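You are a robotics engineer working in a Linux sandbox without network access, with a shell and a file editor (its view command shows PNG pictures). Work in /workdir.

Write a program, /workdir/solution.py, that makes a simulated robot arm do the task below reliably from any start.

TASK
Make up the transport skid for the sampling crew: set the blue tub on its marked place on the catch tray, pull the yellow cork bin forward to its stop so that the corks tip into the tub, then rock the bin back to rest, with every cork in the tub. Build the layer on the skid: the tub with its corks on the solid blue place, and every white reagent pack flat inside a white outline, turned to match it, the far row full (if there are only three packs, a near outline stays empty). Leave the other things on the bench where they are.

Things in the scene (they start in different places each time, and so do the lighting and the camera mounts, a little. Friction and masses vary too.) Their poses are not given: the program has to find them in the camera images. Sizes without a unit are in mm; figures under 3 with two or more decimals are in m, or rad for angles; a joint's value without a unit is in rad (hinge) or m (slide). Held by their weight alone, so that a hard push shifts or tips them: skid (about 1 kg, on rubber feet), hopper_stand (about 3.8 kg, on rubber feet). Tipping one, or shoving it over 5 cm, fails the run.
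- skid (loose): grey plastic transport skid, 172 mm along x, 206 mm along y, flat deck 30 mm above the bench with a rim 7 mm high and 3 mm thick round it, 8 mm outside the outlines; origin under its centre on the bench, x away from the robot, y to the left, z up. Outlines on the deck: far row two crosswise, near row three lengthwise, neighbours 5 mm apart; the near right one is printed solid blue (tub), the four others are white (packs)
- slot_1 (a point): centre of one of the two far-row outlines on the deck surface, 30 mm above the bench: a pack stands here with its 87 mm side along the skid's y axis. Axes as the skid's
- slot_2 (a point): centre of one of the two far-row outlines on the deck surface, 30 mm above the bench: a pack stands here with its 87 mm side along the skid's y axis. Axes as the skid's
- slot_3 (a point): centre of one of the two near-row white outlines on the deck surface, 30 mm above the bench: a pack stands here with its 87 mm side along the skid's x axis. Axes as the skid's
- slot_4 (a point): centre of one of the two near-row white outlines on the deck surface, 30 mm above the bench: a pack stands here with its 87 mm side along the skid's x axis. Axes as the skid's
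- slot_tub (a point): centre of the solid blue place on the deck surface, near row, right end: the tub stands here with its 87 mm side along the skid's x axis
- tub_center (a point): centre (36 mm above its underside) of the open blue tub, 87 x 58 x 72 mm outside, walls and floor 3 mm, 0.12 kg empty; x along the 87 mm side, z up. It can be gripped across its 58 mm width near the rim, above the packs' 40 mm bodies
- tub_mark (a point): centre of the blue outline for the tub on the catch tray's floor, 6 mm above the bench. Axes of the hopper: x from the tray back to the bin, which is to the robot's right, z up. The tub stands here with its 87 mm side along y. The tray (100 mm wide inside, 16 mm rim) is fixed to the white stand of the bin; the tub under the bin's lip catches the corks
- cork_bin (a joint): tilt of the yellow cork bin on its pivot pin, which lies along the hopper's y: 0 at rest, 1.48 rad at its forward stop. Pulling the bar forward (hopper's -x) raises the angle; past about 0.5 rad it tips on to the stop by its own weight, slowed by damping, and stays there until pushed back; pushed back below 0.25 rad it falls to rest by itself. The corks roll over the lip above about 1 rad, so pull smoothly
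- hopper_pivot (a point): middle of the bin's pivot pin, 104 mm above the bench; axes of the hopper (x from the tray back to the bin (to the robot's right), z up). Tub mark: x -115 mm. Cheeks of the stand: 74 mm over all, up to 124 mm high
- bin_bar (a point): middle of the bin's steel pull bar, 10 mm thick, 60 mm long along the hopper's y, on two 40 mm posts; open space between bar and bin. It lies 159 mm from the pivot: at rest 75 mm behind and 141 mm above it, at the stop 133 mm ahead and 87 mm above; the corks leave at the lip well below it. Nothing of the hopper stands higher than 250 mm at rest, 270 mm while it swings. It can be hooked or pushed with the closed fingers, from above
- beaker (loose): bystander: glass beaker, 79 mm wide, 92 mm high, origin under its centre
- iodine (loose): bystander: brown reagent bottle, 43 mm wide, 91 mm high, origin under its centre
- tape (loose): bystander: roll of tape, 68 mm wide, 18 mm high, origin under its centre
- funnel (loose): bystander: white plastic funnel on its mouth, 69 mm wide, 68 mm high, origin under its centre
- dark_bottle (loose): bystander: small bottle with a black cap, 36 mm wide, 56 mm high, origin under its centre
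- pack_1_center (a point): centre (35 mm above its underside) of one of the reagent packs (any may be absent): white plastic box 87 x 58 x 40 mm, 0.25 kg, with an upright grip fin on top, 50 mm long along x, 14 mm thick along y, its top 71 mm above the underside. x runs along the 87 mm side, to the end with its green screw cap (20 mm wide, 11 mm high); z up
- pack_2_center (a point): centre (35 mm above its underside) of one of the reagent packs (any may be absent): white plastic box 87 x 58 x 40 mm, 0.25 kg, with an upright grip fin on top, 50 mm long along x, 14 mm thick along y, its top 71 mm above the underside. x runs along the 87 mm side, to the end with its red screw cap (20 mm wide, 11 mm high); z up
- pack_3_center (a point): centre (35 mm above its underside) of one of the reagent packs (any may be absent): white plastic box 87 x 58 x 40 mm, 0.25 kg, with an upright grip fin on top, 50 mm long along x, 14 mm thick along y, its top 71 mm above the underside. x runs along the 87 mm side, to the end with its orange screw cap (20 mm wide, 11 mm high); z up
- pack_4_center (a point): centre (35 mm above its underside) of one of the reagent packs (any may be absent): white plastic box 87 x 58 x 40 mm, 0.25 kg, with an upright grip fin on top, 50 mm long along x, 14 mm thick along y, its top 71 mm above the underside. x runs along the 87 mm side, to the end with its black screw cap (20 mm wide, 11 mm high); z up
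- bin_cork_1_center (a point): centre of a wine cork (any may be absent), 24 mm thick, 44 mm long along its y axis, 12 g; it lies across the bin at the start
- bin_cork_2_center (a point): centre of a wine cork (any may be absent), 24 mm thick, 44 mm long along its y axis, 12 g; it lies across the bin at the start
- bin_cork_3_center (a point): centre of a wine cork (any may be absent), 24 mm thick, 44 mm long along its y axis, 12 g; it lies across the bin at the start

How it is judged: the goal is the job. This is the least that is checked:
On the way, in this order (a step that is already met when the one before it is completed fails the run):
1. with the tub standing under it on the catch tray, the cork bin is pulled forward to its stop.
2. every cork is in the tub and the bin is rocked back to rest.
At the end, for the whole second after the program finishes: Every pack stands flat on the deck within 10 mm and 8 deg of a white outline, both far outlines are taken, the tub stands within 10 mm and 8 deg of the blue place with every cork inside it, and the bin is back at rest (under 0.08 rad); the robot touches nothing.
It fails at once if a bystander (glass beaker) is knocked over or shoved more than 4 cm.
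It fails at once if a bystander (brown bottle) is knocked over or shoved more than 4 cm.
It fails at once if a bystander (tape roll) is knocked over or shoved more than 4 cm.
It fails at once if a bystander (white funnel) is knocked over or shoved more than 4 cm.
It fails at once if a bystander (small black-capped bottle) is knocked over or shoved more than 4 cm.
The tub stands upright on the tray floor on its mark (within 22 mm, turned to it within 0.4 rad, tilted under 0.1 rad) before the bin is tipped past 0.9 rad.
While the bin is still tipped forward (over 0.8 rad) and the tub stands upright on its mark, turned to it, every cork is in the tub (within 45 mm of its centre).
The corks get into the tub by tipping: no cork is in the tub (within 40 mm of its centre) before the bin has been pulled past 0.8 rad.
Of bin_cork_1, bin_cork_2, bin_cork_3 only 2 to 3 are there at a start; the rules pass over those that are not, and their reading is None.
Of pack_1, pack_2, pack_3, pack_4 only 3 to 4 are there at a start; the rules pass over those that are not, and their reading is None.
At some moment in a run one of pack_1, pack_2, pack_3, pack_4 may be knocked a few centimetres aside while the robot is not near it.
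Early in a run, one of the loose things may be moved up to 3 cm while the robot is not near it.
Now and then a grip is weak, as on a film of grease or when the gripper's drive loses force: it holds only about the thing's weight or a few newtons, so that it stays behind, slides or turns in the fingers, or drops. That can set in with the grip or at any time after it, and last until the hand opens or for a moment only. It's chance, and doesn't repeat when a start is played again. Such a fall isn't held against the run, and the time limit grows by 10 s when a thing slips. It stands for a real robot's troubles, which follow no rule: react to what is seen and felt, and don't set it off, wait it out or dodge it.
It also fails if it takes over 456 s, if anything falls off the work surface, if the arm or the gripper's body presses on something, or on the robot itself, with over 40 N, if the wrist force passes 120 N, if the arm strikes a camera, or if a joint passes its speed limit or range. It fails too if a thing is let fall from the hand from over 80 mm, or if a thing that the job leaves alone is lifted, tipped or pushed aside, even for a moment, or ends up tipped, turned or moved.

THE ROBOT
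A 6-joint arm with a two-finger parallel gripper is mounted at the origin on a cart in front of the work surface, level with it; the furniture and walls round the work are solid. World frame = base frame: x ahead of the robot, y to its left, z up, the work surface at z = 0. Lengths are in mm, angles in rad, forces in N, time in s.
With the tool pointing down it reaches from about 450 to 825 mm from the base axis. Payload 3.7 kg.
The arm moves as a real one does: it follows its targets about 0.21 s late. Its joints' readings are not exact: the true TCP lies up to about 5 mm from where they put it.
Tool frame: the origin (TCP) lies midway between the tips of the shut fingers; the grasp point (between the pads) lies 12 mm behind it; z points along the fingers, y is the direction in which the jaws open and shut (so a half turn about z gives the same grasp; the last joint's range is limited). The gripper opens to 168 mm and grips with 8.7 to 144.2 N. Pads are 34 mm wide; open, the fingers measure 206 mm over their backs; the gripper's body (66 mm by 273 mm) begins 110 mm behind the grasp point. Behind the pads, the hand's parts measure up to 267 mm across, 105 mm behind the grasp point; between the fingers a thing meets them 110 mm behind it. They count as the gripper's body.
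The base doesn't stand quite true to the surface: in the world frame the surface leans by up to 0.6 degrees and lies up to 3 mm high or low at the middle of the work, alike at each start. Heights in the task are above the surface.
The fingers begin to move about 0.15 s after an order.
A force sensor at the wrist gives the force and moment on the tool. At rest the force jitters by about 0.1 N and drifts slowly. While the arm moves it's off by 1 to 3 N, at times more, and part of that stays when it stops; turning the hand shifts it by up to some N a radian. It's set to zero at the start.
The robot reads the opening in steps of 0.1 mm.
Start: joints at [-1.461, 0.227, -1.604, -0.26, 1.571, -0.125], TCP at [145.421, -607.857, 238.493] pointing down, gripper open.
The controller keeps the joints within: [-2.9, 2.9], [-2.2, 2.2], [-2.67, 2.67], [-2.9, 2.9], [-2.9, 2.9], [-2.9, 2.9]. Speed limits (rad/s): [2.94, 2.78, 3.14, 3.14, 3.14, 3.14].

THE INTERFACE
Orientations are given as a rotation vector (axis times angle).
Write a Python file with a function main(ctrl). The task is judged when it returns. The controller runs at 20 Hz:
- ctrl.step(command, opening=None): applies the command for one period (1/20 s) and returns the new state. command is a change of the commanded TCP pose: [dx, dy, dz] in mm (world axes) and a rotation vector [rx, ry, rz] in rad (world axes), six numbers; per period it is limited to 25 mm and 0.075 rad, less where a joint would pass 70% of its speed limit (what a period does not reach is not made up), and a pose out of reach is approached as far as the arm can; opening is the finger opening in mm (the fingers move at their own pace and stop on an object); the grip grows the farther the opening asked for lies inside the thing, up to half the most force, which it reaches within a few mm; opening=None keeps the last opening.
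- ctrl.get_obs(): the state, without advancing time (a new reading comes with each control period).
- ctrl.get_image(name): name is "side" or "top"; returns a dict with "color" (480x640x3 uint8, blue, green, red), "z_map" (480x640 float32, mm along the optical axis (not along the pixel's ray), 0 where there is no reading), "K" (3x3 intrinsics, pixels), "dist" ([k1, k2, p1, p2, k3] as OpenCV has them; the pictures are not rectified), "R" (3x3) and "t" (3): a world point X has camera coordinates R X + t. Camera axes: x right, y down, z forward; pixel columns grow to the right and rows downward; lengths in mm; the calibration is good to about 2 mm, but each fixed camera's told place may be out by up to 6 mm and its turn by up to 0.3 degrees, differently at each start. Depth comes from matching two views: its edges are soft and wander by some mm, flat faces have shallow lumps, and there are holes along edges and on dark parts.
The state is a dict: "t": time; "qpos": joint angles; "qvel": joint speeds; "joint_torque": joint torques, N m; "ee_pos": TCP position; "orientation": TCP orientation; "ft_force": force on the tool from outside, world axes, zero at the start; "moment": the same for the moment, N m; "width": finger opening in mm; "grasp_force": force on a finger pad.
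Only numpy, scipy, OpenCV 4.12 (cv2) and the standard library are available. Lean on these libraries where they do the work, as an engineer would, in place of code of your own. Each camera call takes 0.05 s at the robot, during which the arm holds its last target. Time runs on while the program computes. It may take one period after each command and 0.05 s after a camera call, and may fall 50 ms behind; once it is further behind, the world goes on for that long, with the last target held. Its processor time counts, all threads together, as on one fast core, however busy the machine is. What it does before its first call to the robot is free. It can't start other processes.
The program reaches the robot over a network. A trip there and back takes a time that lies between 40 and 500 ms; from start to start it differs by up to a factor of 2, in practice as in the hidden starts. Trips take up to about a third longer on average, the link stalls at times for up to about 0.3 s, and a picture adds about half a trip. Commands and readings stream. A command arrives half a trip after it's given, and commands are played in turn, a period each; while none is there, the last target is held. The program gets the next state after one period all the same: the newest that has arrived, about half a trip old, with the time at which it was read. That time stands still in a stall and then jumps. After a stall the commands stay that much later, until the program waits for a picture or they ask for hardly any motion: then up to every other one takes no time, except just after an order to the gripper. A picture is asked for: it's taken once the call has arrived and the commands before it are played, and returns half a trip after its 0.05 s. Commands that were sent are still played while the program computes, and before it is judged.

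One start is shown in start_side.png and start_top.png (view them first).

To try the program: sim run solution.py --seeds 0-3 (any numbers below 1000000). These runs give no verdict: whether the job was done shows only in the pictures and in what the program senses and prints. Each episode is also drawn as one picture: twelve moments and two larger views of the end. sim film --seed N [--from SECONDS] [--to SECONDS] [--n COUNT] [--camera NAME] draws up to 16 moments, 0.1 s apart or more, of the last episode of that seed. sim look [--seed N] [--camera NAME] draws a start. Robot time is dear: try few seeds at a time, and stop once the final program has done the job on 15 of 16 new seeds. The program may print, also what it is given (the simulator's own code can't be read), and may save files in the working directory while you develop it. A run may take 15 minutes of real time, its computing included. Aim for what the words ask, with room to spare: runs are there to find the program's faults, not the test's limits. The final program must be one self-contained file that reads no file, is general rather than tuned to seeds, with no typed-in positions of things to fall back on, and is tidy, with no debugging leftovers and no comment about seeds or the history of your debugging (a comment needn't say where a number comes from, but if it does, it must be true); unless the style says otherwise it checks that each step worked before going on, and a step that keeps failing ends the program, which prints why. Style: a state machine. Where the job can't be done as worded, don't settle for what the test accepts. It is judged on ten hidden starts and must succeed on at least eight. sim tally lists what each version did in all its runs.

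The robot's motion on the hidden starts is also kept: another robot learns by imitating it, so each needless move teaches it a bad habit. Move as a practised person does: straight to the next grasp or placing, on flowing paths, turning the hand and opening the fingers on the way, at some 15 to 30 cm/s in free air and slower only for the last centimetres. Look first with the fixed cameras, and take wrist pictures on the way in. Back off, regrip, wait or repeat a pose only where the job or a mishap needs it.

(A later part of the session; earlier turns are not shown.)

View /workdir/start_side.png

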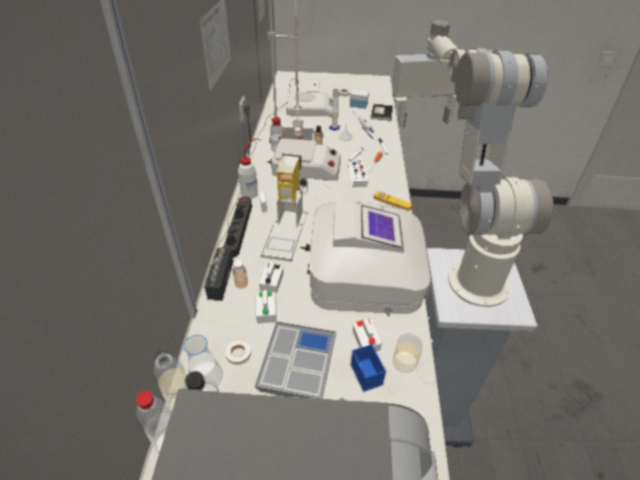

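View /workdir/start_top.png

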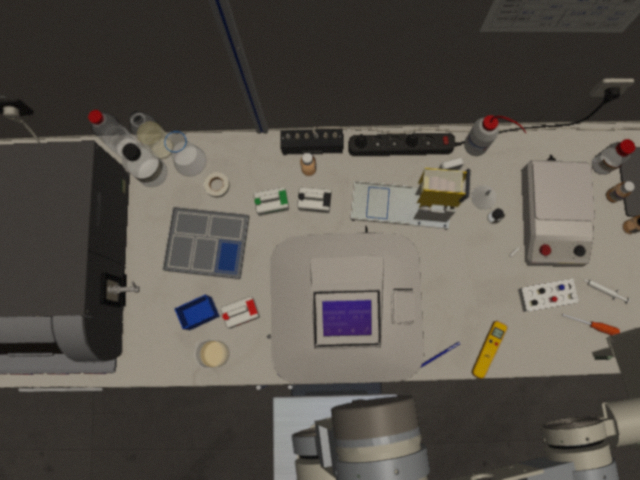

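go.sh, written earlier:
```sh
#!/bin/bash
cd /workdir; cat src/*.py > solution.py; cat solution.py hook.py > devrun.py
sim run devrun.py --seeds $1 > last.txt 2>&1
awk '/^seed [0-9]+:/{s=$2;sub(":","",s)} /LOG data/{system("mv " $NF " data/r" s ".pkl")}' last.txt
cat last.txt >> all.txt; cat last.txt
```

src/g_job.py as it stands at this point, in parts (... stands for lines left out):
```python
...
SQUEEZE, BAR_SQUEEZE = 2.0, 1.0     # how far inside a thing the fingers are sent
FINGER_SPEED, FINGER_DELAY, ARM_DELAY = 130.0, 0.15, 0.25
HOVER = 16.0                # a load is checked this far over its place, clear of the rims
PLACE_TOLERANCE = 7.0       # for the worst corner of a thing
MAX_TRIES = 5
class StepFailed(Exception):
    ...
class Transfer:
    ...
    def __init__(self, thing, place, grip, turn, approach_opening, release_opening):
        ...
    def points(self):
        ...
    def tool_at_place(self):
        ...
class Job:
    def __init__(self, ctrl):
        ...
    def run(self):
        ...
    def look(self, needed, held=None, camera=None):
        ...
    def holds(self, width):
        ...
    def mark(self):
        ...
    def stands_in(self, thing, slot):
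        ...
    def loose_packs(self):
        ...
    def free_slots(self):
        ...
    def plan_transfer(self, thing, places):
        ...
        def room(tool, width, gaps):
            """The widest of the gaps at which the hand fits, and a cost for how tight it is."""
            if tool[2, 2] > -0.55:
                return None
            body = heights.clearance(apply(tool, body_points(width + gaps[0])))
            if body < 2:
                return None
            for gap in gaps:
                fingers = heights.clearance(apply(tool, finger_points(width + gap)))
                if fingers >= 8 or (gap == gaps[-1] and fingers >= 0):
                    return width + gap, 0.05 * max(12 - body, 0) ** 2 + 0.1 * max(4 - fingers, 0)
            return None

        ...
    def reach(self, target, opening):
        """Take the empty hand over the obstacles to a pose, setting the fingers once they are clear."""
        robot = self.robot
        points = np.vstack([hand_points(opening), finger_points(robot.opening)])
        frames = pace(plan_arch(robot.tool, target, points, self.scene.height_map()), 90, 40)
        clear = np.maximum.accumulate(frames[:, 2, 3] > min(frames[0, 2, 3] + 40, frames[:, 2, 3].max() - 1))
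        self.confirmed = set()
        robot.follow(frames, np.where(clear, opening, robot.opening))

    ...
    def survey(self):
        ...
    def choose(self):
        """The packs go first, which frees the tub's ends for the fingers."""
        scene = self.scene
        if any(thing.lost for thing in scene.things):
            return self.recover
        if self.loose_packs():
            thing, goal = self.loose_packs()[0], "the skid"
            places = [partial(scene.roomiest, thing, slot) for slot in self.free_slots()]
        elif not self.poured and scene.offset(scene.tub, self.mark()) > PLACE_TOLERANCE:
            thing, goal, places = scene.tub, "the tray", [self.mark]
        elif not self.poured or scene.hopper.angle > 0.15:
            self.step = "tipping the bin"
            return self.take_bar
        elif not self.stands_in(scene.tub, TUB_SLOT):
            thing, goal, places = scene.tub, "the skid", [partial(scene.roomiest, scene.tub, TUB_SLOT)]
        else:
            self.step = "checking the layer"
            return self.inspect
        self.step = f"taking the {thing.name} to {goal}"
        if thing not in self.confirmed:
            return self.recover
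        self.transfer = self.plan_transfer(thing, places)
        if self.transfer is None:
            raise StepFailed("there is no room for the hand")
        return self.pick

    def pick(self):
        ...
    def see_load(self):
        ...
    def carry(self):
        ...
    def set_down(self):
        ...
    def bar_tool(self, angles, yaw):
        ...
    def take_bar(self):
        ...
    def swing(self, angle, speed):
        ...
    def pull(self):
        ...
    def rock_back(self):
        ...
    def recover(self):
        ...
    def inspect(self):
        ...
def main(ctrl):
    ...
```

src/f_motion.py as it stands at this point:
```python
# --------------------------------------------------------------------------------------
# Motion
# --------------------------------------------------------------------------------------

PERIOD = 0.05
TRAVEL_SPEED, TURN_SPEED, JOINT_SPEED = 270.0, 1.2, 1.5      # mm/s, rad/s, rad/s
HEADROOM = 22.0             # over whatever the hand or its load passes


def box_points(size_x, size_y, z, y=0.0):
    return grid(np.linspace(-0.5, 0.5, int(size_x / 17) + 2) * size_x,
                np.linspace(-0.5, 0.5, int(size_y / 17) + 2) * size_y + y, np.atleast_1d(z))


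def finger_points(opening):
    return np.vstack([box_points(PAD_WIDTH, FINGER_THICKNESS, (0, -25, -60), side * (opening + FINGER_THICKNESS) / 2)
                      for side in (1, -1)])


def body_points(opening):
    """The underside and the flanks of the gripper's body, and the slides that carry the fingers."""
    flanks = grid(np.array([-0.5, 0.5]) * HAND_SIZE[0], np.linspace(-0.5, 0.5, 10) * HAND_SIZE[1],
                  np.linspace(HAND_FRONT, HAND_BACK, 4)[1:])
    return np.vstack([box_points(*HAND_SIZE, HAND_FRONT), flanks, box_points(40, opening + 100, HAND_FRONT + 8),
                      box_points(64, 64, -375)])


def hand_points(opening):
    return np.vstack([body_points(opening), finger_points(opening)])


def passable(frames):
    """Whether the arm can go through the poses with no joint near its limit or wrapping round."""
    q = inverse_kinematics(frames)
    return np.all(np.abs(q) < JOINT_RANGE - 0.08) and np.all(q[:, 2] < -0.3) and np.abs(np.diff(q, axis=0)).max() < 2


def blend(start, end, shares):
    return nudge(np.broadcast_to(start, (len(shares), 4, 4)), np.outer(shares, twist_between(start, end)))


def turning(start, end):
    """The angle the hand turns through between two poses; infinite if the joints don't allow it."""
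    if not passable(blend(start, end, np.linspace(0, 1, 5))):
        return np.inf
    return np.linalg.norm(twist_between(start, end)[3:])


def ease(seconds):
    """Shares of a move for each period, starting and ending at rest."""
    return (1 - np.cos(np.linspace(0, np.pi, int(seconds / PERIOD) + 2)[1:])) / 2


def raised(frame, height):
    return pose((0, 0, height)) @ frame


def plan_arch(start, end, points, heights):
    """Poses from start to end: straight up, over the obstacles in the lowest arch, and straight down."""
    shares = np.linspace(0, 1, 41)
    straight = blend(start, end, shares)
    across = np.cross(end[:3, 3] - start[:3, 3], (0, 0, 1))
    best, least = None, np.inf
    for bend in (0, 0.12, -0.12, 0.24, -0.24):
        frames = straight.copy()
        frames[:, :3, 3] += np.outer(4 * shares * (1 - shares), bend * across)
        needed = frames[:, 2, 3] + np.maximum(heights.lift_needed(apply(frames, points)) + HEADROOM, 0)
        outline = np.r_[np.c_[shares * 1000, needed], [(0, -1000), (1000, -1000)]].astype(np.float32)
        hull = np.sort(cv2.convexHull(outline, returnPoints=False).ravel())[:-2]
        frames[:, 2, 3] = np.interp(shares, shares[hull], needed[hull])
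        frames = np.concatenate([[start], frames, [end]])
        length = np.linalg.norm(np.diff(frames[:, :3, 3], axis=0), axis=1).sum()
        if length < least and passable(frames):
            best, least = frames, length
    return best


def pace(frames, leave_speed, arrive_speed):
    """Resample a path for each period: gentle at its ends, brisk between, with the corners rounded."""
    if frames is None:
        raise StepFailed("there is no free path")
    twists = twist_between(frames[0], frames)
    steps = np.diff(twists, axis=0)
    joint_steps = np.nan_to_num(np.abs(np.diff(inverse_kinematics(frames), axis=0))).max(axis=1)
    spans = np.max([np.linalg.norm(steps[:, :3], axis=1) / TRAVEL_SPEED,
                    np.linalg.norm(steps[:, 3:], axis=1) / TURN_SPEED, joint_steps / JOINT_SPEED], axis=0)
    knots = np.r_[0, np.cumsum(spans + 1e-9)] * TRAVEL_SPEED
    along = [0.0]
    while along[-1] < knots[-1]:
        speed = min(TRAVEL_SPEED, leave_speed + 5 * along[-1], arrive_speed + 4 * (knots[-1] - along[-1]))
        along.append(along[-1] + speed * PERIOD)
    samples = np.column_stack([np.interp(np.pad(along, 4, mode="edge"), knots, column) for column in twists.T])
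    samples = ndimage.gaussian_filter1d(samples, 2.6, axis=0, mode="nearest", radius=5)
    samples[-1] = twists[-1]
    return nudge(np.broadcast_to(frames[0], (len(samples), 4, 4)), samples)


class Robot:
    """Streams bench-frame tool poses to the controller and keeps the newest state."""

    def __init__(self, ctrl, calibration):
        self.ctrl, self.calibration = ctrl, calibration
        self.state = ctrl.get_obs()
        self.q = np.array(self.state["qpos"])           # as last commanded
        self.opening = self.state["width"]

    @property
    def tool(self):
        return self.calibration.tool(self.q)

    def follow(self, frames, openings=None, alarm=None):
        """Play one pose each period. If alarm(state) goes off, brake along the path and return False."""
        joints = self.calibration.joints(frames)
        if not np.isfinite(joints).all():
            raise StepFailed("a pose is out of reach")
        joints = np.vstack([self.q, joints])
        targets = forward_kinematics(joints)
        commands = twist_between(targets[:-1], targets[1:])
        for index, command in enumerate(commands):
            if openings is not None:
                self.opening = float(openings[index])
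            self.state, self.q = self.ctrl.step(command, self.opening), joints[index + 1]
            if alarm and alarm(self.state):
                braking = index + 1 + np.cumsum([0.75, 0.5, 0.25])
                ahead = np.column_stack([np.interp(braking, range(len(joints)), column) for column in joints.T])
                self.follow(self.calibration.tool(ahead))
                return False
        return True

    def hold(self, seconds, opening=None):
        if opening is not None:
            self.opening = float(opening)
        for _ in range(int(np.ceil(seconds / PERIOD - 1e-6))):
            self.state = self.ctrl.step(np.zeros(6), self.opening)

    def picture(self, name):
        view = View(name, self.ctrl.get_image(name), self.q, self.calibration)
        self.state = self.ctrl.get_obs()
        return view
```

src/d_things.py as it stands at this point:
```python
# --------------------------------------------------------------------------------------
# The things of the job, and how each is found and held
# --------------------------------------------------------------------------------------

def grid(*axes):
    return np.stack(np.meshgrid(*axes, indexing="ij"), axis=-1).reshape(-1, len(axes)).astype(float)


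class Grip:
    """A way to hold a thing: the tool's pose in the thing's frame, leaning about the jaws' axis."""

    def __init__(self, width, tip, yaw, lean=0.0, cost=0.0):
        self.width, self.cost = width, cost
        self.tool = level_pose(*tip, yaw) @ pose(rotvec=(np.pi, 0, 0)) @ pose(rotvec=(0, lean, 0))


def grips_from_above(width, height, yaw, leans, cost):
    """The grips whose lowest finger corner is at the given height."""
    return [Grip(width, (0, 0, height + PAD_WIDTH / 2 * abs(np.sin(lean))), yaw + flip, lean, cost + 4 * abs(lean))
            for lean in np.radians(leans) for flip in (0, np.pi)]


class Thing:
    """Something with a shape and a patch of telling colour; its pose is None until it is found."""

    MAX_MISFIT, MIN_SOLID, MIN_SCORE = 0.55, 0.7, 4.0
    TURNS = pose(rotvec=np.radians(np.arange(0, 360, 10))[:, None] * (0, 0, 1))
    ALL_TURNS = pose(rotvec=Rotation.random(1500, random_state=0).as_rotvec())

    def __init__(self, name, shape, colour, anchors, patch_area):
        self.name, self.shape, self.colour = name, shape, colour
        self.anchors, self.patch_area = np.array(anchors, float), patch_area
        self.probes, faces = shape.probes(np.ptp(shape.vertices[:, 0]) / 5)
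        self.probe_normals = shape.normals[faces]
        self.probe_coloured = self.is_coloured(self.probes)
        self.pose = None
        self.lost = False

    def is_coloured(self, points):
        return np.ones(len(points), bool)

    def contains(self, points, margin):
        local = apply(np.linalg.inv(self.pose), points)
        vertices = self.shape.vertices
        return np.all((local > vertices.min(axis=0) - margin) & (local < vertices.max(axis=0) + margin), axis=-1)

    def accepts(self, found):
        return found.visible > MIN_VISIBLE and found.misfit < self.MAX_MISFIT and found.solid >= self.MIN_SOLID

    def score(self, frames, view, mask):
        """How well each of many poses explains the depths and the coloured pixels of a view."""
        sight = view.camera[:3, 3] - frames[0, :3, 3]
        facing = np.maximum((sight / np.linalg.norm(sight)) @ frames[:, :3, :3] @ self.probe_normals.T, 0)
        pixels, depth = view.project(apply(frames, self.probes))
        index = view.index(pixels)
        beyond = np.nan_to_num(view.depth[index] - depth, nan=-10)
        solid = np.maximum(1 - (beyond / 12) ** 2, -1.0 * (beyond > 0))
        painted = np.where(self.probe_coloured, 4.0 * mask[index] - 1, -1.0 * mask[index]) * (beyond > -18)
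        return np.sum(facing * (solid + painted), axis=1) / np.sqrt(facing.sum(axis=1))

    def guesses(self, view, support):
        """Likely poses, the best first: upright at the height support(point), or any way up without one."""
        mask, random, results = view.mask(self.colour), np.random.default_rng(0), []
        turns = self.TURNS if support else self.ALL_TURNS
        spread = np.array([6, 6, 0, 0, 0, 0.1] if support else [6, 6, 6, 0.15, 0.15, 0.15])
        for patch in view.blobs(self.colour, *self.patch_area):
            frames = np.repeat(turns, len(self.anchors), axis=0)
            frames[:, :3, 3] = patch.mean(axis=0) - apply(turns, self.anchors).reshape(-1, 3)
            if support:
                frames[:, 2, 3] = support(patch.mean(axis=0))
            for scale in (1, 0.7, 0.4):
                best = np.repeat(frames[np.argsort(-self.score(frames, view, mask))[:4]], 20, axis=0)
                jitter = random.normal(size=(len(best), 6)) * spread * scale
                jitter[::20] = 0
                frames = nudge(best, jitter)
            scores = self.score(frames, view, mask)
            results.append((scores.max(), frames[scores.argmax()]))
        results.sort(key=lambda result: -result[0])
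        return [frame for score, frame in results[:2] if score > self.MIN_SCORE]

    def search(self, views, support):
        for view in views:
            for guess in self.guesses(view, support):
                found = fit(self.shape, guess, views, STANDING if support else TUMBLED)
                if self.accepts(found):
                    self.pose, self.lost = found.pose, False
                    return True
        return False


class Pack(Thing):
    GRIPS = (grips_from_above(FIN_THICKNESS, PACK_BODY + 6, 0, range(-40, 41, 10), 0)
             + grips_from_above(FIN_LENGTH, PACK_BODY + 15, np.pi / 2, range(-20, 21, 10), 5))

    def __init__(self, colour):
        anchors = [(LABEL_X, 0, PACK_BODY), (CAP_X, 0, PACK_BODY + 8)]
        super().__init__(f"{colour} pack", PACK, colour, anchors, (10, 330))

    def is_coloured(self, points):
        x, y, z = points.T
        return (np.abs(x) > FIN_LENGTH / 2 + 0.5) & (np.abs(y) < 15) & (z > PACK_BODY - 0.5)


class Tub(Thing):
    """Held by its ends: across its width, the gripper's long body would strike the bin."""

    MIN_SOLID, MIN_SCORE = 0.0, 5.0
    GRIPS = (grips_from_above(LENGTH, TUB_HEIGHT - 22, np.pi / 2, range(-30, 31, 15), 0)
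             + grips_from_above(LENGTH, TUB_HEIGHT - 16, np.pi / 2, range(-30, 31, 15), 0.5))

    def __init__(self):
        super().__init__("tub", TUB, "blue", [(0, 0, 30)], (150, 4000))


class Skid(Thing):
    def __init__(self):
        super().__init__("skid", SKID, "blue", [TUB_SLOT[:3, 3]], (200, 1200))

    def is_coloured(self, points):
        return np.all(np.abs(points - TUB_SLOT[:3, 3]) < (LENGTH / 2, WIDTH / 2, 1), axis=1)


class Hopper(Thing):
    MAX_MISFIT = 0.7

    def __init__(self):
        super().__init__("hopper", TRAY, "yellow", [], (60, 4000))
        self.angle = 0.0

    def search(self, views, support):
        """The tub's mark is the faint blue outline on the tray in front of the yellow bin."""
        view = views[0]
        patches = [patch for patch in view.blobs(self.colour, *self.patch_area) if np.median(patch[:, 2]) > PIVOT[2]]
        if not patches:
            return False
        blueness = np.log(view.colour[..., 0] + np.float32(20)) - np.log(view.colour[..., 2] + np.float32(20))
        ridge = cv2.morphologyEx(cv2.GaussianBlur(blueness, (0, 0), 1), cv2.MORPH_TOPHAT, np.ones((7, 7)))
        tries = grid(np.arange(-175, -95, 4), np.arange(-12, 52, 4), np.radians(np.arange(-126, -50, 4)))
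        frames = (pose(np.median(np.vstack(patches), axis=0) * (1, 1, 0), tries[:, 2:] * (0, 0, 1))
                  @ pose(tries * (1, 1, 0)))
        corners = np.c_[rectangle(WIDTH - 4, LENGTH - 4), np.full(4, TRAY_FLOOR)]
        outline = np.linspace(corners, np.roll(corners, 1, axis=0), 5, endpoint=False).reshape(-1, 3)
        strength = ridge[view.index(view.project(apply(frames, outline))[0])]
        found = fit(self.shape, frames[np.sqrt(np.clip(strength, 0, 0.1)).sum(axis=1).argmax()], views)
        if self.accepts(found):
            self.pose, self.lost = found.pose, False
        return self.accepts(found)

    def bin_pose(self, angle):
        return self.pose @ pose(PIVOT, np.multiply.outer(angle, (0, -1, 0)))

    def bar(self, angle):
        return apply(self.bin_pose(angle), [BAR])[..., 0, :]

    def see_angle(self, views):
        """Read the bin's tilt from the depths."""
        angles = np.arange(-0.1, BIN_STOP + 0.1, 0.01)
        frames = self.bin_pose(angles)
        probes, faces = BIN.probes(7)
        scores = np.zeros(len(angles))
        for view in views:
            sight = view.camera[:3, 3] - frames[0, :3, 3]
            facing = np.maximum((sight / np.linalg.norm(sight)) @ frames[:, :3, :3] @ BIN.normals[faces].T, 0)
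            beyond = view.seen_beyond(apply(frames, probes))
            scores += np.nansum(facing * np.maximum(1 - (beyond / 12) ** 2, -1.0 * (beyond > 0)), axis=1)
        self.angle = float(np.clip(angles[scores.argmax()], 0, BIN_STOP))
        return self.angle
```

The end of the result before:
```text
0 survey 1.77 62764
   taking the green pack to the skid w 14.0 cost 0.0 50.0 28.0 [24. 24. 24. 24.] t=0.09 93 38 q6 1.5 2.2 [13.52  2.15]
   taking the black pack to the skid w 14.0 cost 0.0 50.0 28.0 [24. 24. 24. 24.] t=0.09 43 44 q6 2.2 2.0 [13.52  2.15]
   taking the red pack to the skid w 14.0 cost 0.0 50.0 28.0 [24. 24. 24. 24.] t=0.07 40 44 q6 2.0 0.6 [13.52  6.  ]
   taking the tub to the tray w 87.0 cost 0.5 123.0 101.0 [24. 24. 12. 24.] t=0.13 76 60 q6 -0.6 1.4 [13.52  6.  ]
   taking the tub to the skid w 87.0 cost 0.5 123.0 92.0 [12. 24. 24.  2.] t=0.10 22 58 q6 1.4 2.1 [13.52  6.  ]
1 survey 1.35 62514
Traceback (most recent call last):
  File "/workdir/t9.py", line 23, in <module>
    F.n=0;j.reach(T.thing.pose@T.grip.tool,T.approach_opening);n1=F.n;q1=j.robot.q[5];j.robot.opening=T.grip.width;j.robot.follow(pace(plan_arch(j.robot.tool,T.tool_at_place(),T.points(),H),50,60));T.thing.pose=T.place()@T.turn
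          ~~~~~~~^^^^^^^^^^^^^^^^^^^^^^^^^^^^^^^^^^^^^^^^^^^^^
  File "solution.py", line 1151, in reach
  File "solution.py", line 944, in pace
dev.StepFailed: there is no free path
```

```bash
cd /workdir; python3 - <<'E'
s=open('src/g_job.py').read()
s=s.replace('''        points = np.vstack([hand_points(opening), finger_points(robot.opening)])
        frames = pace(plan_arch(robot.tool, target, points, self.scene.height_map()), 90, 40)
''','''        arch = plan_arch(robot.tool, target, hand_points(opening), self.scene.height_map(), finger_points(robot.opening))
        frames = pace(arch, 90, 40)
''')
open('src/g_job.py','w').write(s)
s=open('src/f_motion.py').read()
s=s.replace('''def plan_arch(start, end, points, heights):
    """Poses from start to end: straight up, over the obstacles in the lowest arch, and straight down."""''','''def plan_arch(start, end, points, heights, early_points=None):
    """Poses from start to end: straight up, over the obstacles in the lowest arch, and straight down.

    The points (tool frame) are kept clear all the way, the early points for the first part of it.
    """''').replace('''        needed = frames[:, 2, 3] + np.maximum(heights.lift_needed(apply(frames, points)) + HEADROOM, 0)
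''','''        lift = heights.lift_needed(apply(frames, points))
        if early_points is not None:
            lift[:14] = np.maximum(lift[:14], heights.lift_needed(apply(frames[:14], early_points)))
        needed = frames[:, 2, 3] + np.maximum(lift + HEADROOM, 0)
''')
open('src/f_motion.py','w').write(s)
E
python3 t9.py
```

```text
0 survey 1.45 62764
   taking the green pack to the skid w 14.0 cost 0.0 50.0 28.0 [24. 24. 24. 24.] t=0.07 92 38 q6 1.5 2.2 [13.52  2.15]
   taking the black pack to the skid w 14.0 cost 0.0 50.0 28.0 [24. 24. 24. 24.] t=0.08 43 44 q6 2.2 2.0 [13.52  2.15]
   taking the red pack to the skid w 14.0 cost 0.0 50.0 28.0 [24. 24. 24. 24.] t=0.07 40 44 q6 2.0 0.6 [13.52  6.  ]
   taking the tub to the tray w 87.0 cost 0.5 123.0 101.0 [24. 24. 12. 24.] t=0.13 76 60 q6 -0.6 1.4 [13.52  6.  ]
   taking the tub to the skid w 87.0 cost 0.5 123.0 92.0 [12. 24. 24.  2.] t=0.14 22 58 q6 1.4 2.1 [13.52  6.  ]
1 survey 1.95 62514
   taking the black pack to the skid w 14.0 cost 2.8 50.0 28.0 [16. 24. 24. 24.] t=0.15 59 84 q6 0.3 1.6 [13.51  2.02]
   taking the red pack to the skid w 14.0 cost 0.7 50.0 28.0 [10.1  8.  24.  24. ] t=0.15 50 48 q6 1.2 1.7 [13.51  2.15]
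   taking the green pack to the skid w 14.0 cost 0.0 50.0 28.0 [24. 16. 16. 24.] t=0.13 41 50 q6 1.5 0.4 [13.51  6.  ]
   taking the orange pack to the skid w 14.0 cost 0.0 50.0 19.0 [24. 24. 24.  7.] t=0.19 49 48 q6 -1.0 0.3 [13.51  6.  ]
   taking the tub to the tray w 87.0 cost 0.0 123.0 101.0 [24. 14. 11. 22.] t=0.11 41 44 q6 -0.1 -1.7 [13.51  6.  ]
   taking the tub to the skid w 87.0 cost 0.0 123.0 92.0 [11. 21. 24.  4.] t=0.07 22 57 q6 -1.7 -1.4 [13.51  6.  ]
2 survey 1.33 62025
   taking the black pack to the skid w 14.0 cost 2.1 50.0 28.0 [16. 24. 24. 24.] t=0.06 59 82 q6 0.6 2.0 [13.49  1.53]
   taking the orange pack to the skid w 14.0 cost 0.0 50.0 28.0 [ 8. 12. 24. 24.] t=0.08 47 47 q6 1.4 2.0 [13.49  2.39]
   taking the green pack to the skid w 14.0 cost 0.0 50.0 28.0 [24. 16. 16. 24.] t=0.11 39 59 q6 2.4 0.7 [13.49  6.  ]
   taking the red pack to the skid w 14.0 cost 0.0 50.0 19.0 [24. 24. 24.  6.] t=0.12 43 42 q6 1.8 0.6 [13.49  6.  ]
   taking the tub to the tray w 87.0 cost 0.0 123.0 101.0 [24. 13. 14. 24.] t=0.09 40 43 q6 -0.3 -1.6 [13.5  6. ]
   taking the tub to the skid w 87.0 cost 0.0 123.0 92.0 [14. 24. 24.  4.] t=0.08 22 58 q6 -1.6 -1.1 [13.5  6. ]
3 survey 1.34 63716
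   taking the green pack to the skid w 14.0 cost 2.1 50.0 28.0 [16. 24. 24. 24.] t=0.06 58 83 q6 0.5 1.8 [13.5   1.51]
   taking the red pack to the skid w 14.0 cost 1.4 50.0 28.0 [12. 16. 24. 24.] t=0.10 47 44 q6 0.9 1.7 [13.5   2.22]
   taking the orange pack to the skid w 14.0 cost 0.0 50.0 28.0 [24. 24. 24. 24.] t=0.07 41 51 q6 1.9 0.4 [13.51  6.  ]
   taking the tub to the tray w 87.0 cost 0.5 101.0 101.0 [ 9.  8. 16. 24.] t=0.16 40 69 q6 0.3 -1.7 [13.51  6.  ]
   taking the tub to the skid w 87.0 cost 0.0 123.0 92.0 [10. 20. 24.  2.] t=0.10 22 59 q6 -1.7 -1.3 [13.51  6.  ]
4 survey 1.29 63136
   taking the red pack to the skid w 14.0 cost 0.7 50.0 28.0 [ 8. 24. 24. 24.] t=0.13 85 48 q6 1.5 2.2 [13.53  1.05]
   taking the orange pack to the skid w 14.0 cost 0.0 50.0 28.0 [17. 24. 24. 24.] t=0.05 39 37 q6 1.5 2.0 [13.53  3.13]
   taking the green pack to the skid w 14.0 cost 0.0 50.0 28.0 [24. 24.  8. 24.] t=0.12 40 55 q6 2.2 0.7 [13.53  6.  ]
   taking the black pack to the skid w 14.0 cost 0.0 50.0 19.0 [24. 24. 24.  7.] t=0.11 44 44 q6 1.9 0.6 [13.53  6.  ]
   taking the tub to the tray w 87.0 cost 0.0 123.0 101.0 [16. 24. 14. 24.] t=0.09 76 67 q6 -0.7 -1.7 [13.53  6.  ]
   taking the tub to the skid w 87.0 cost 0.0 123.0 92.0 [14. 24. 24.  2.] t=0.07 22 58 q6 -1.7 -1.1 [13.53  6.  ]
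5 survey 1.18 61821
   taking the orange pack to the skid w 14.0 cost 0.7 50.0 28.0 [24. 16. 24. 24.] t=0.10 67 95 q6 1.0 2.0 [13.5   1.27]
   taking the black pack to the skid w 14.0 cost 2.8 50.0 28.0 [12. 24. 24. 24.] t=0.13 48 47 q6 0.8 1.7 [13.5   2.57]
   taking the green pack to the skid w 14.0 cost 0.0 50.0 28.0 [16. 24.  8. 24.] t=0.13 41 61 q6 2.4 0.6 [13.54  6.  ]
   taking the red pack to the skid w 14.0 cost 0.0 50.0 19.0 [24. 24. 24.  6.] t=0.14 51 51 q6 2.2 0.5 [13.54  6.  ]
   taking the tub to the tray w 87.0 cost 0.0 93.0 101.0 [24.  0. 11. 24.] t=0.11 40 48 q6 -0.2 -1.6 [13.54  6.  ]
   taking the tub to the skid w 87.0 cost 0.0 123.0 92.0 [11. 24. 24.  4.] t=0.07 23 59 q6 -1.6 -1.1 [13.54  6.  ]
6 survey 1.42 62414
   taking the orange pack to the skid w 14.0 cost 0.7 50.0 28.0 [14.83 16.   24.   24.  ] t=0.12 85 48 q6 1.8 2.1 [13.52  0.79]
   taking the red pack to the skid w 14.0 cost 0.0 50.0 28.0 [24. 24. 24. 24.] t=0.06 39 38 q6 1.3 1.9 [13.52  3.92]
   taking the black pack to the skid w 14.0 cost 0.0 50.0 28.0 [24. 24. 24. 24.] t=0.10 41 45 q6 1.6 0.6 [13.52  6.  ]
   taking the green pack to the skid w 14.0 cost 0.0 50.0 19.0 [24. 24. 24.  6.] t=0.13 49 49 q6 -0.9 0.5 [13.52  6.  ]
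   taking the tub to the tray w 87.0 cost 0.0 123.0 101.0 [16. 24. 16. 24.] t=0.06 77 65 q6 -0.7 -1.7 [13.52  6.  ]
   taking the tub to the skid w 87.0 cost 0.0 123.0 92.0 [16. 24. 24.  2.] t=0.06 22 57 q6 -1.7 -1.2 [13.52  6.  ]
7 survey 1.34 61351
   taking the red pack to the skid w 14.0 cost 0.7 50.0 28.0 [16.  8. 24. 24.] t=0.13 85 51 q6 1.9 2.2 [13.51  0.92]
   taking the black pack to the skid w 14.0 cost 0.0 50.0 28.0 [24. 24. 24. 24.] t=0.05 44 45 q6 1.6 2.0 [13.51  2.71]
   taking the green pack to the skid w 14.0 cost 0.0 50.0 28.0 [24. 24. 24. 24.] t=0.08 41 48 q6 2.2 0.5 [13.51  6.  ]
   taking the tub to the tray w 87.0 cost 0.5 123.0 101.0 [24. 24.  9. 21.] t=0.17 40 48 q6 0.1 -1.8 [13.51  6.  ]
   taking the tub to the skid w 87.0 cost 0.5 123.0 92.0 [ 9. 21. 24.  4.] t=0.10 21 57 q6 -1.8 -1.1 [13.51  6.  ]
```

```bash
cd /workdir; python3 - <<'E'
s=open('src/d_things.py').read()
s=s.replace('''range(-40, 41, 10), 0)
''','''range(-40, 41, 10), 0)
             + grips_from_above(FIN_THICKNESS, PACK_BODY + 13, 0, range(-10, 11, 10), 0.5)
''')
s=s.replace('''[(0, 0, 30)], (150, 4000))
''','''[(0, 0, 30)], (150, 4000))

    def is_blocked_by(self, pack):
        return pack.contains(apply(self.pose @ self.GRIPS[4].tool, finger_points(LENGTH + 24)), 10).any()
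'''.replace("self.GRIPS[4].tool","Grip(LENGTH, (0, 0, PACK_BODY), np.pi / 2).tool").replace("        return pack.contains(apply(self.pose @ Grip(LENGTH, (0, 0, PACK_BODY), np.pi / 2).tool,","        tool = self.pose @ Grip(LENGTH, (0, 0, PACK_BODY), np.pi / 2).tool\n        return pack.contains(apply(tool,"))
open('src/d_things.py','w').write(s)
s=open('src/g_job.py').read()
a=s.index('        """The packs go first');b=s.index("        elif not self.stands_in(scene.tub")
s=s[:a]+'''        """First the corks, then the packs, then the tub; but a pack that crowds the tub goes before all."""
        scene = self.scene
        if any(thing.lost for thing in scene.things):
            return self.recover
        packs = self.loose_packs()
        tub_wanted = not self.poured and scene.offset(scene.tub, self.mark()) > PLACE_TOLERANCE
        if tub_wanted:
            packs = list(filter(scene.tub.is_blocked_by, packs))
        elif not self.poured or scene.hopper.angle > 0:
            self.step = "tipping the bin"
            return self.take_bar
        if packs:
            thing, goal = packs[0], "the skid"
            places = [partial(scene.roomiest, thing, slot) for slot in self.free_slots()]
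        elif tub_wanted:
            thing, goal, places = scene.tub, "the tray", [self.mark]
'''+s[b:]
s=s.replace("0.05 * max(12 - body, 0) ** 2","0.04 * max(12 - body, 0) ** 2")
open('src/g_job.py','w').write(s)
E
time ./go.sh 1
```

```text
seed 1: ran (25.03 s, 1.15 s of it while the program computed)
  peaks (forces smoothed over 0.04 s; joint_speed as a share of its limit): {'wrist_N': 9.2, 'joint_speed': 0.48}
  printed:
    1.1 taking the red pack to the skid at [671.1  62.1   0. ] yaw 105 tilt 0 grip w14 cost 0.5 open 50/28
    12.2 taking the tub to the tray at [665.7 156.   -0. ] yaw 103 tilt 0 grip w87 cost 0.0 open 123/101
    tipping the bin: the fingers did not get hold of the bar
    Traceback (most recent call last):
      File "/workdir/devrun.py", line 1341, in main
        try: job.run()
             ~~~~~~~^^
      File "/workdir/devrun.py", line 1064, in run
        state = state()
      File "/workdir/devrun.py", line 1327, in g
        r.ev.append(('state',n));x=f(self,*a,**k)
                                   ~^^^^^^^^^^^^^
      File "/workdir/devrun.py", line 1301, in recover
        raise SystemExit
    SystemExit
    
       END green pack [-31.5 -63. ] [-166.    5.  -30.] -72.8 deg True
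       END red pack [46. 46.] [-1.1 -9.5 -0. ] -0.2 deg True
       END orange pack [-31.5  63. ] [-146.9  -27.8  -30. ] 82.1 deg True
       END black pack [-31.5 -63. ] [-100.9 -594.4  -30. ] -79.5 deg False
       END tub [-31.5 -63. ] [  65.  -404.5  -24. ] -18.6 deg True
    t=23.4 pictures tsssttst LOG data/run_504456.pkl
seed 1 drawn, picture: /workdir/pics/film_10_1.png
1 run

real	1m8.750s
user	0m0.067s
sys	0m0.041s
```

```bash
cd /workdir; cat > trace.py <<'E'
import pickle,sys,numpy as np
np.set_printoptions(precision=1,suppress=True,linewidth=200)
ev=pickle.load(open(f'data/r{sys.argv[1]}.pkl','rb'));a,b=float(sys.argv[2]),float(sys.argv[3]);k=int(sys.argv[4]);t=0
for i,e in enumerate(ev):
    if e[0] in('step','obs'):
        o=e[1];t=o['t']
        if a<=t<=b and (i%k==0 or e[0]=='obs'): print('%.2f'%t,o['ee_pos'],'w %.1f g %.1f'%(o['width'],o['grasp_force']),o['ft_force'],o['moment']*100,e[3] if e[0]=='step' else 'obs')
    elif a<=t<=b: print(e[0],e[-1])
E
mv trace.py tr.py; python3 tr.py 1 5 25 4
```

View /workdir/pics/film_10_1.png

```text
5.03 [ 519.3 -131.8  229.9] w 49.9 g 0.0 [-0.2 -0.6  0.8] [ 2.7 -0.7  0.7] 50.0
5.24 [553.7 -87.9 215.6] w 49.9 g 0.0 [ 0.6  1.3 -0.7] [ 2.1 -0.5 -0.1] 50.0
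5.44 [584.3 -48.7 195.5] w 49.9 g 0.0 [ 0.6  0.2 -0.3] [ 2.8 -0.7 -0.2] 50.0
5.65 [614.7  -9.5 170.4] w 49.9 g 0.0 [ 1.2  0.4 -1. ] [3.8 0.5 0.4] 50.0
5.83 [640.1  22.7 146.6] w 49.9 g 0.0 [0.7 0.4 0.6] [ 5.4 -4.4  0.5] 50.0
6.06 [662.7  52.9 110. ] w 49.9 g 0.0 [1.3 0.6 1.2] [ 14.9 -10.2   0.3] 50.0
6.20 [668.1  60.6  86. ] w 49.9 g 0.0 [-0.1  1.5 -0.7] [ 8.6 -2.  -1.1] 12.0
6.45 [671.   62.5  61. ] w 49.9 g 0.0 [ 0.4  0.1 -1.1] [1.4 0.3 0.5] 12.0
6.66 [671.8  62.4  55.4] w 49.9 g 0.0 [ 0.  -0.  -0.2] [ 0.8  0.2 -0.2] 12.0
img side
7.29 [671.7  62.3  53.5] w 13.9 g 28.4 [0.6 0.5 3. ] [ 19.2 -22.8   1. ] obs
state carry
7.44 [671.7  62.3  53.4] w 13.9 g 28.4 [2.  0.7 3.1] [ 24.4 -70.5   1.9] 12.0
7.64 [671.7  62.3  53.3] w 13.9 g 28.4 [2.5 0.7 3.1] [ 24.  -83.3   1.6] 12.0
7.84 [671.7  62.3  53.2] w 13.9 g 28.4 [2.6 0.8 3.2] [ 24.  -84.8   2.6] 12.0
8.04 [671.5  62.3  53.1] w 13.9 g 28.4 [2.6 0.5 3.1] [ 18.7 -90.8   0.4] 12.0
8.24 [669.4  62.2  55. ] w 13.9 g 28.4 [-0.5  0.4 -3.1] [ 1.   4.  -0.6] 12.0
8.40 [670.2  62.1  66.3] w 13.9 g 28.4 [ 0.6  0.  -2.6] [ 1.  -2.7 -0.5] 12.0
8.64 [671.  63. 104.] w 13.9 g 28.4 [-0.1 -0.9 -1.8] [-13.6  -4.3  -0.6] 12.0
8.84 [667.8  80.2 135.9] w 13.9 g 28.4 [ 1.  -2.9  0.5] [-21.4  -5.3  -0.6] 12.0
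9.03 [658.7 118.4 146.6] w 13.9 g 28.4 [ 0.2 -1.2 -1.4] [-4.5 -4.1  0.4] 12.0
9.22 [645.2 169.4 147.9] w 13.9 g 28.4 [ 1.7  0.  -0.6] [ 2.6 -2.5  0.3] 12.0
9.41 [632.2 217.1 147.5] w 13.9 g 28.4 [-0.2  0.7 -2.3] [2.9 0.8 0.9] 12.0
9.64 [616.5 277.2 140.4] w 13.9 g 28.4 [-0.5 -0.4 -1.7] [2.3 0.1 0.1] 12.0
9.82 [604.5 322.7 129.5] w 13.9 g 28.4 [ 0.8  0.9 -0.7] [9.9 2.2 0.2] 12.0
10.03 [593.4 362.8 116.3] w 13.9 g 28.4 [-0.1  1.1 -1.9] [19.9  6.  -0.4] 12.0
img side
10.72 [588.5 383.6 100.5] w 13.9 g 28.4 [-0.1 -0.  -1.6] [ 1.3  0.4 -0.3] obs
img top
11.34 [588.1 384.   99.9] w 13.9 g 28.4 [ 0.1  0.  -1.8] [ 1.9 -0.4  0.3] obs
state set_down
11.54 [588.1 384.   99.9] w 13.9 g 28.4 [ 0.1  0.1 -1.7] [ 1.4 -0.7  0.3] 12.0
11.72 [588.1 384.   99.9] w 13.9 g 28.4 [ 0.2 -0.1 -1.7] [ 1.  -0.4  0.7] 12.0
11.93 [588.1 384.   99.8] w 13.9 g 28.4 [ 0.1 -0.  -1.6] [0.8 1.1 0.2] 12.0
12.12 [588.8 384.6  98.5] w 13.9 g 28.4 [ 0.3 -0.1 -1.6] [-1.  -0.1  0. ] 12.0
state choose
state pick
12.43 [588.3 384.7  86.7] w 13.9 g 28.4 [-0.  -1.6  0.6] [-31.5  -1.8  -1.6] 28.0
12.62 [588.4 384.7  83.9] w 13.9 g 28.4 [-2.3 -0.3  3. ] [-11.6  65.   -1.4] 28.0
12.82 [588.3 384.7  83.5] w 26.9 g 0.0 [-0.1  0.2  0.4] [ 0.5 -0.1 -0.4] 28.0
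13.04 [586.8 384.   86.8] w 28.0 g 0.0 [-0.4  0.1 -0.7] [-0.3  1.5 -0.3] 123.0
13.18 [588.3 383.   99.4] w 28.0 g 0.0 [-0.1  1.6  0.4] [11.6  1.9 -0.6] 123.0
13.43 [597.1 364.4 120.5] w 33.3 g 0.0 [-0.8  0.7  1. ] [10.8  2.8 -0.4] 123.0
13.62 [606.3 335.7 122.5] w 61.6 g 0.0 [ 0.5 -0.4  0.5] [-4.   0.9  0.8] 123.0
13.83 [617.3 303.4 119.2] w 94.0 g 0.0 [ 1.4  0.1 -0.9] [ 2.1  1.2 -0.8] 123.0
14.04 [628.6 270.5 114.1] w 121.3 g 0.0 [ 0.6 -0.   0.6] [2.2 1.1 0.9] 123.0
14.22 [639.1 241.1 110.1] w 122.9 g 0.0 [-0.4  0.5  2.4] [2.3 1.4 2.2] 123.0
14.42 [650.  209.2 104.5] w 122.9 g 0.0 [-0.2  0.9 -0.6] [0.2 0.7 1.7] 123.0
14.63 [661.6 176.4  95.6] w 122.9 g 0.0 [0.7 0.9 0.8] [-8.4 -2.4  2.9] 123.0
14.83 [667.  159.9  77.8] w 122.9 g 0.0 [0.6 0.4 0.2] [-8.4 -2.7  3.7] 85.0
15.01 [667.  156.6  60.7] w 122.9 g 0.0 [ 0.3  0.3 -0.1] [0.  0.1 2.6] 85.0
15.22 [666.6 156.4  51.4] w 122.9 g 0.0 [ 0.2  1.2 -0.6] [2.1 0.3 2.6] 85.0
img top
15.93 [666.9 155.9  49.9] w 86.7 g 72.0 [-4.4  0.9  7.3] [-15.1 127.2  -0.2] obs
state carry
16.21 [666.9 155.9  49.9] w 86.7 g 72.0 [-4.4  0.8  7.2] [-16.4 126.9   0.5] 85.0
16.43 [666.9 155.9  49.9] w 86.7 g 72.0 [-4.4  0.9  7.3] [-16.  127.4  -0.1] 85.0
16.63 [666.9 155.9  49.9] w 86.7 g 72.0 [-4.3  0.9  7.2] [-15.6 126.9  -0.3] 85.0
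16.83 [665.7 155.7  50.1] w 86.7 g 72.0 [ 0.3  1.4 -2.8] [ 0.7 -0.1  1.6] 85.0
17.02 [665.1 155.2  59.5] w 86.7 g 72.0 [ 0.6  1.8 -1.7] [ 8.4 -4.2  1.8] 85.0
17.24 [662.2 143.6  80.8] w 86.7 g 72.0 [ 0.9  2.3 -1.8] [22.6 -6.3  0.5] 85.0
17.43 [650.  110.4  91.7] w 86.7 g 72.0 [-0.5  2.  -1.8] [11.9  3.2  2. ] 85.0
17.64 [638.   59.5  97.6] w 86.7 g 72.0 [-1.7  1.6 -1.6] [2.1 7.5 2.5] 85.0
17.81 [634.5  16.8 101.4] w 86.7 g 72.0 [-0.5  1.5 -1.8] [2.3 6.7 2.4] 85.0
18.02 [637.3 -36.8 104.4] w 86.7 g 72.0 [-0.8  1.8 -0.7] [1.  8.3 2. ] 85.0
18.23 [648.8 -87.6 100.3] w 86.7 g 72.0 [-0.3  0.6  0.6] [-16.9  -5.4   3.7] 85.0
18.43 [ 655.7 -114.7   85. ] w 86.7 g 72.0 [ 0.1  0.1 -1.3] [-16.6  -4.2   2.8] 85.0
img side
19.06 [ 659.3 -122.2   71.1] w 86.7 g 72.0 [-0.7  1.4 -1.5] [ 1.7 -0.2  2.1] obs
state set_down
19.22 [ 659.1 -122.4   70.6] w 86.7 g 72.0 [-0.6  1.3 -1.3] [1.8 0.9 1.9] 85.0
19.42 [ 659.1 -122.4   70.5] w 86.7 g 72.0 [-0.5  1.4 -1.4] [1.2 1.1 1.7] 85.0
19.62 [ 659.1 -122.5   70.4] w 86.7 g 72.0 [-0.6  1.3 -1.4] [1.2 1.  2.8] 85.0
19.80 [ 659.4 -122.9   70. ] w 86.7 g 72.0 [-0.3  1.2 -0.9] [3.  1.1 2. ] 85.0
state choose
state take_bar
20.12 [ 659.  -124.9   59.8] w 86.7 g 72.0 [-1.1  1.8 -1.8] [0.8 1.6 2.4] 101.0
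20.29 [ 658.8 -124.8   55.4] w 86.7 g 72.0 [-7.   4.5  9.3] [ 51.4 162.2  -3.5] 101.0
20.53 [ 659.1 -124.9   54.6] w 98.5 g 0.0 [-0.6  1.6  0. ] [1.7 2.4 1.6] 90.0
20.73 [ 658.1 -124.5   54.6] w 101.0 g 0.0 [-0.5  1.3 -0.5] [ 1.5 -2.2  2. ] 90.0
20.89 [ 657.4 -124.4   63.8] w 101.0 g 0.0 [-1.4  0.2 -1.7] [ 3.6 -0.2  2.5] 90.0
21.12 [ 658.1 -129.3  101.7] w 91.7 g 0.0 [-0.5  2.8 -0.9] [ 6.3 -1.4  1.6] 90.0
21.32 [ 657.3 -141.9  152.3] w 90.1 g 0.0 [-0.8  1.5 -0.8] [3.1 0.2 1.9] 90.0
21.52 [ 655.2 -157.8  203.5] w 89.9 g 0.0 [-1.6  1.8  0. ] [4.9 0.3 1.5] 90.0
21.73 [ 652.1 -180.9  248.8] w 89.9 g 0.0 [-0.3  1.5  3.5] [15.4 -1.   2.4] 90.0
21.91 [ 646.7 -214.2  267.8] w 89.9 g 0.0 [-1.7  1.4  1.6] [11.6  1.2  1.9] 90.0
22.12 [ 638.1 -264.8  271.1] w 89.9 g 0.0 [ 0.1  1.7 -0.1] [-6.3  3.3  1.6] 90.0
22.30 [ 631.6 -299.8  262.4] w 89.9 g 0.0 [-0.2 -0.2  0.9] [-18.3   4.4   2. ] 59.0
22.48 [ 629.7 -313.3  248.5] w 89.9 g 0.0 [-0.2  0.5  0.1] [-9.1  2.1  1.8] 59.0
22.72 [ 629.2 -315.6  236.4] w 89.9 g 0.0 [-0.6  1.1 -0.2] [1.2 0.8 1.6] 59.0
img top
23.44 [ 628.7 -317.2  234. ] w 68.3 g 72.1 [-7.2  5.4  5.2] [ 99.9 134.5  36.1] obs
state recover
```

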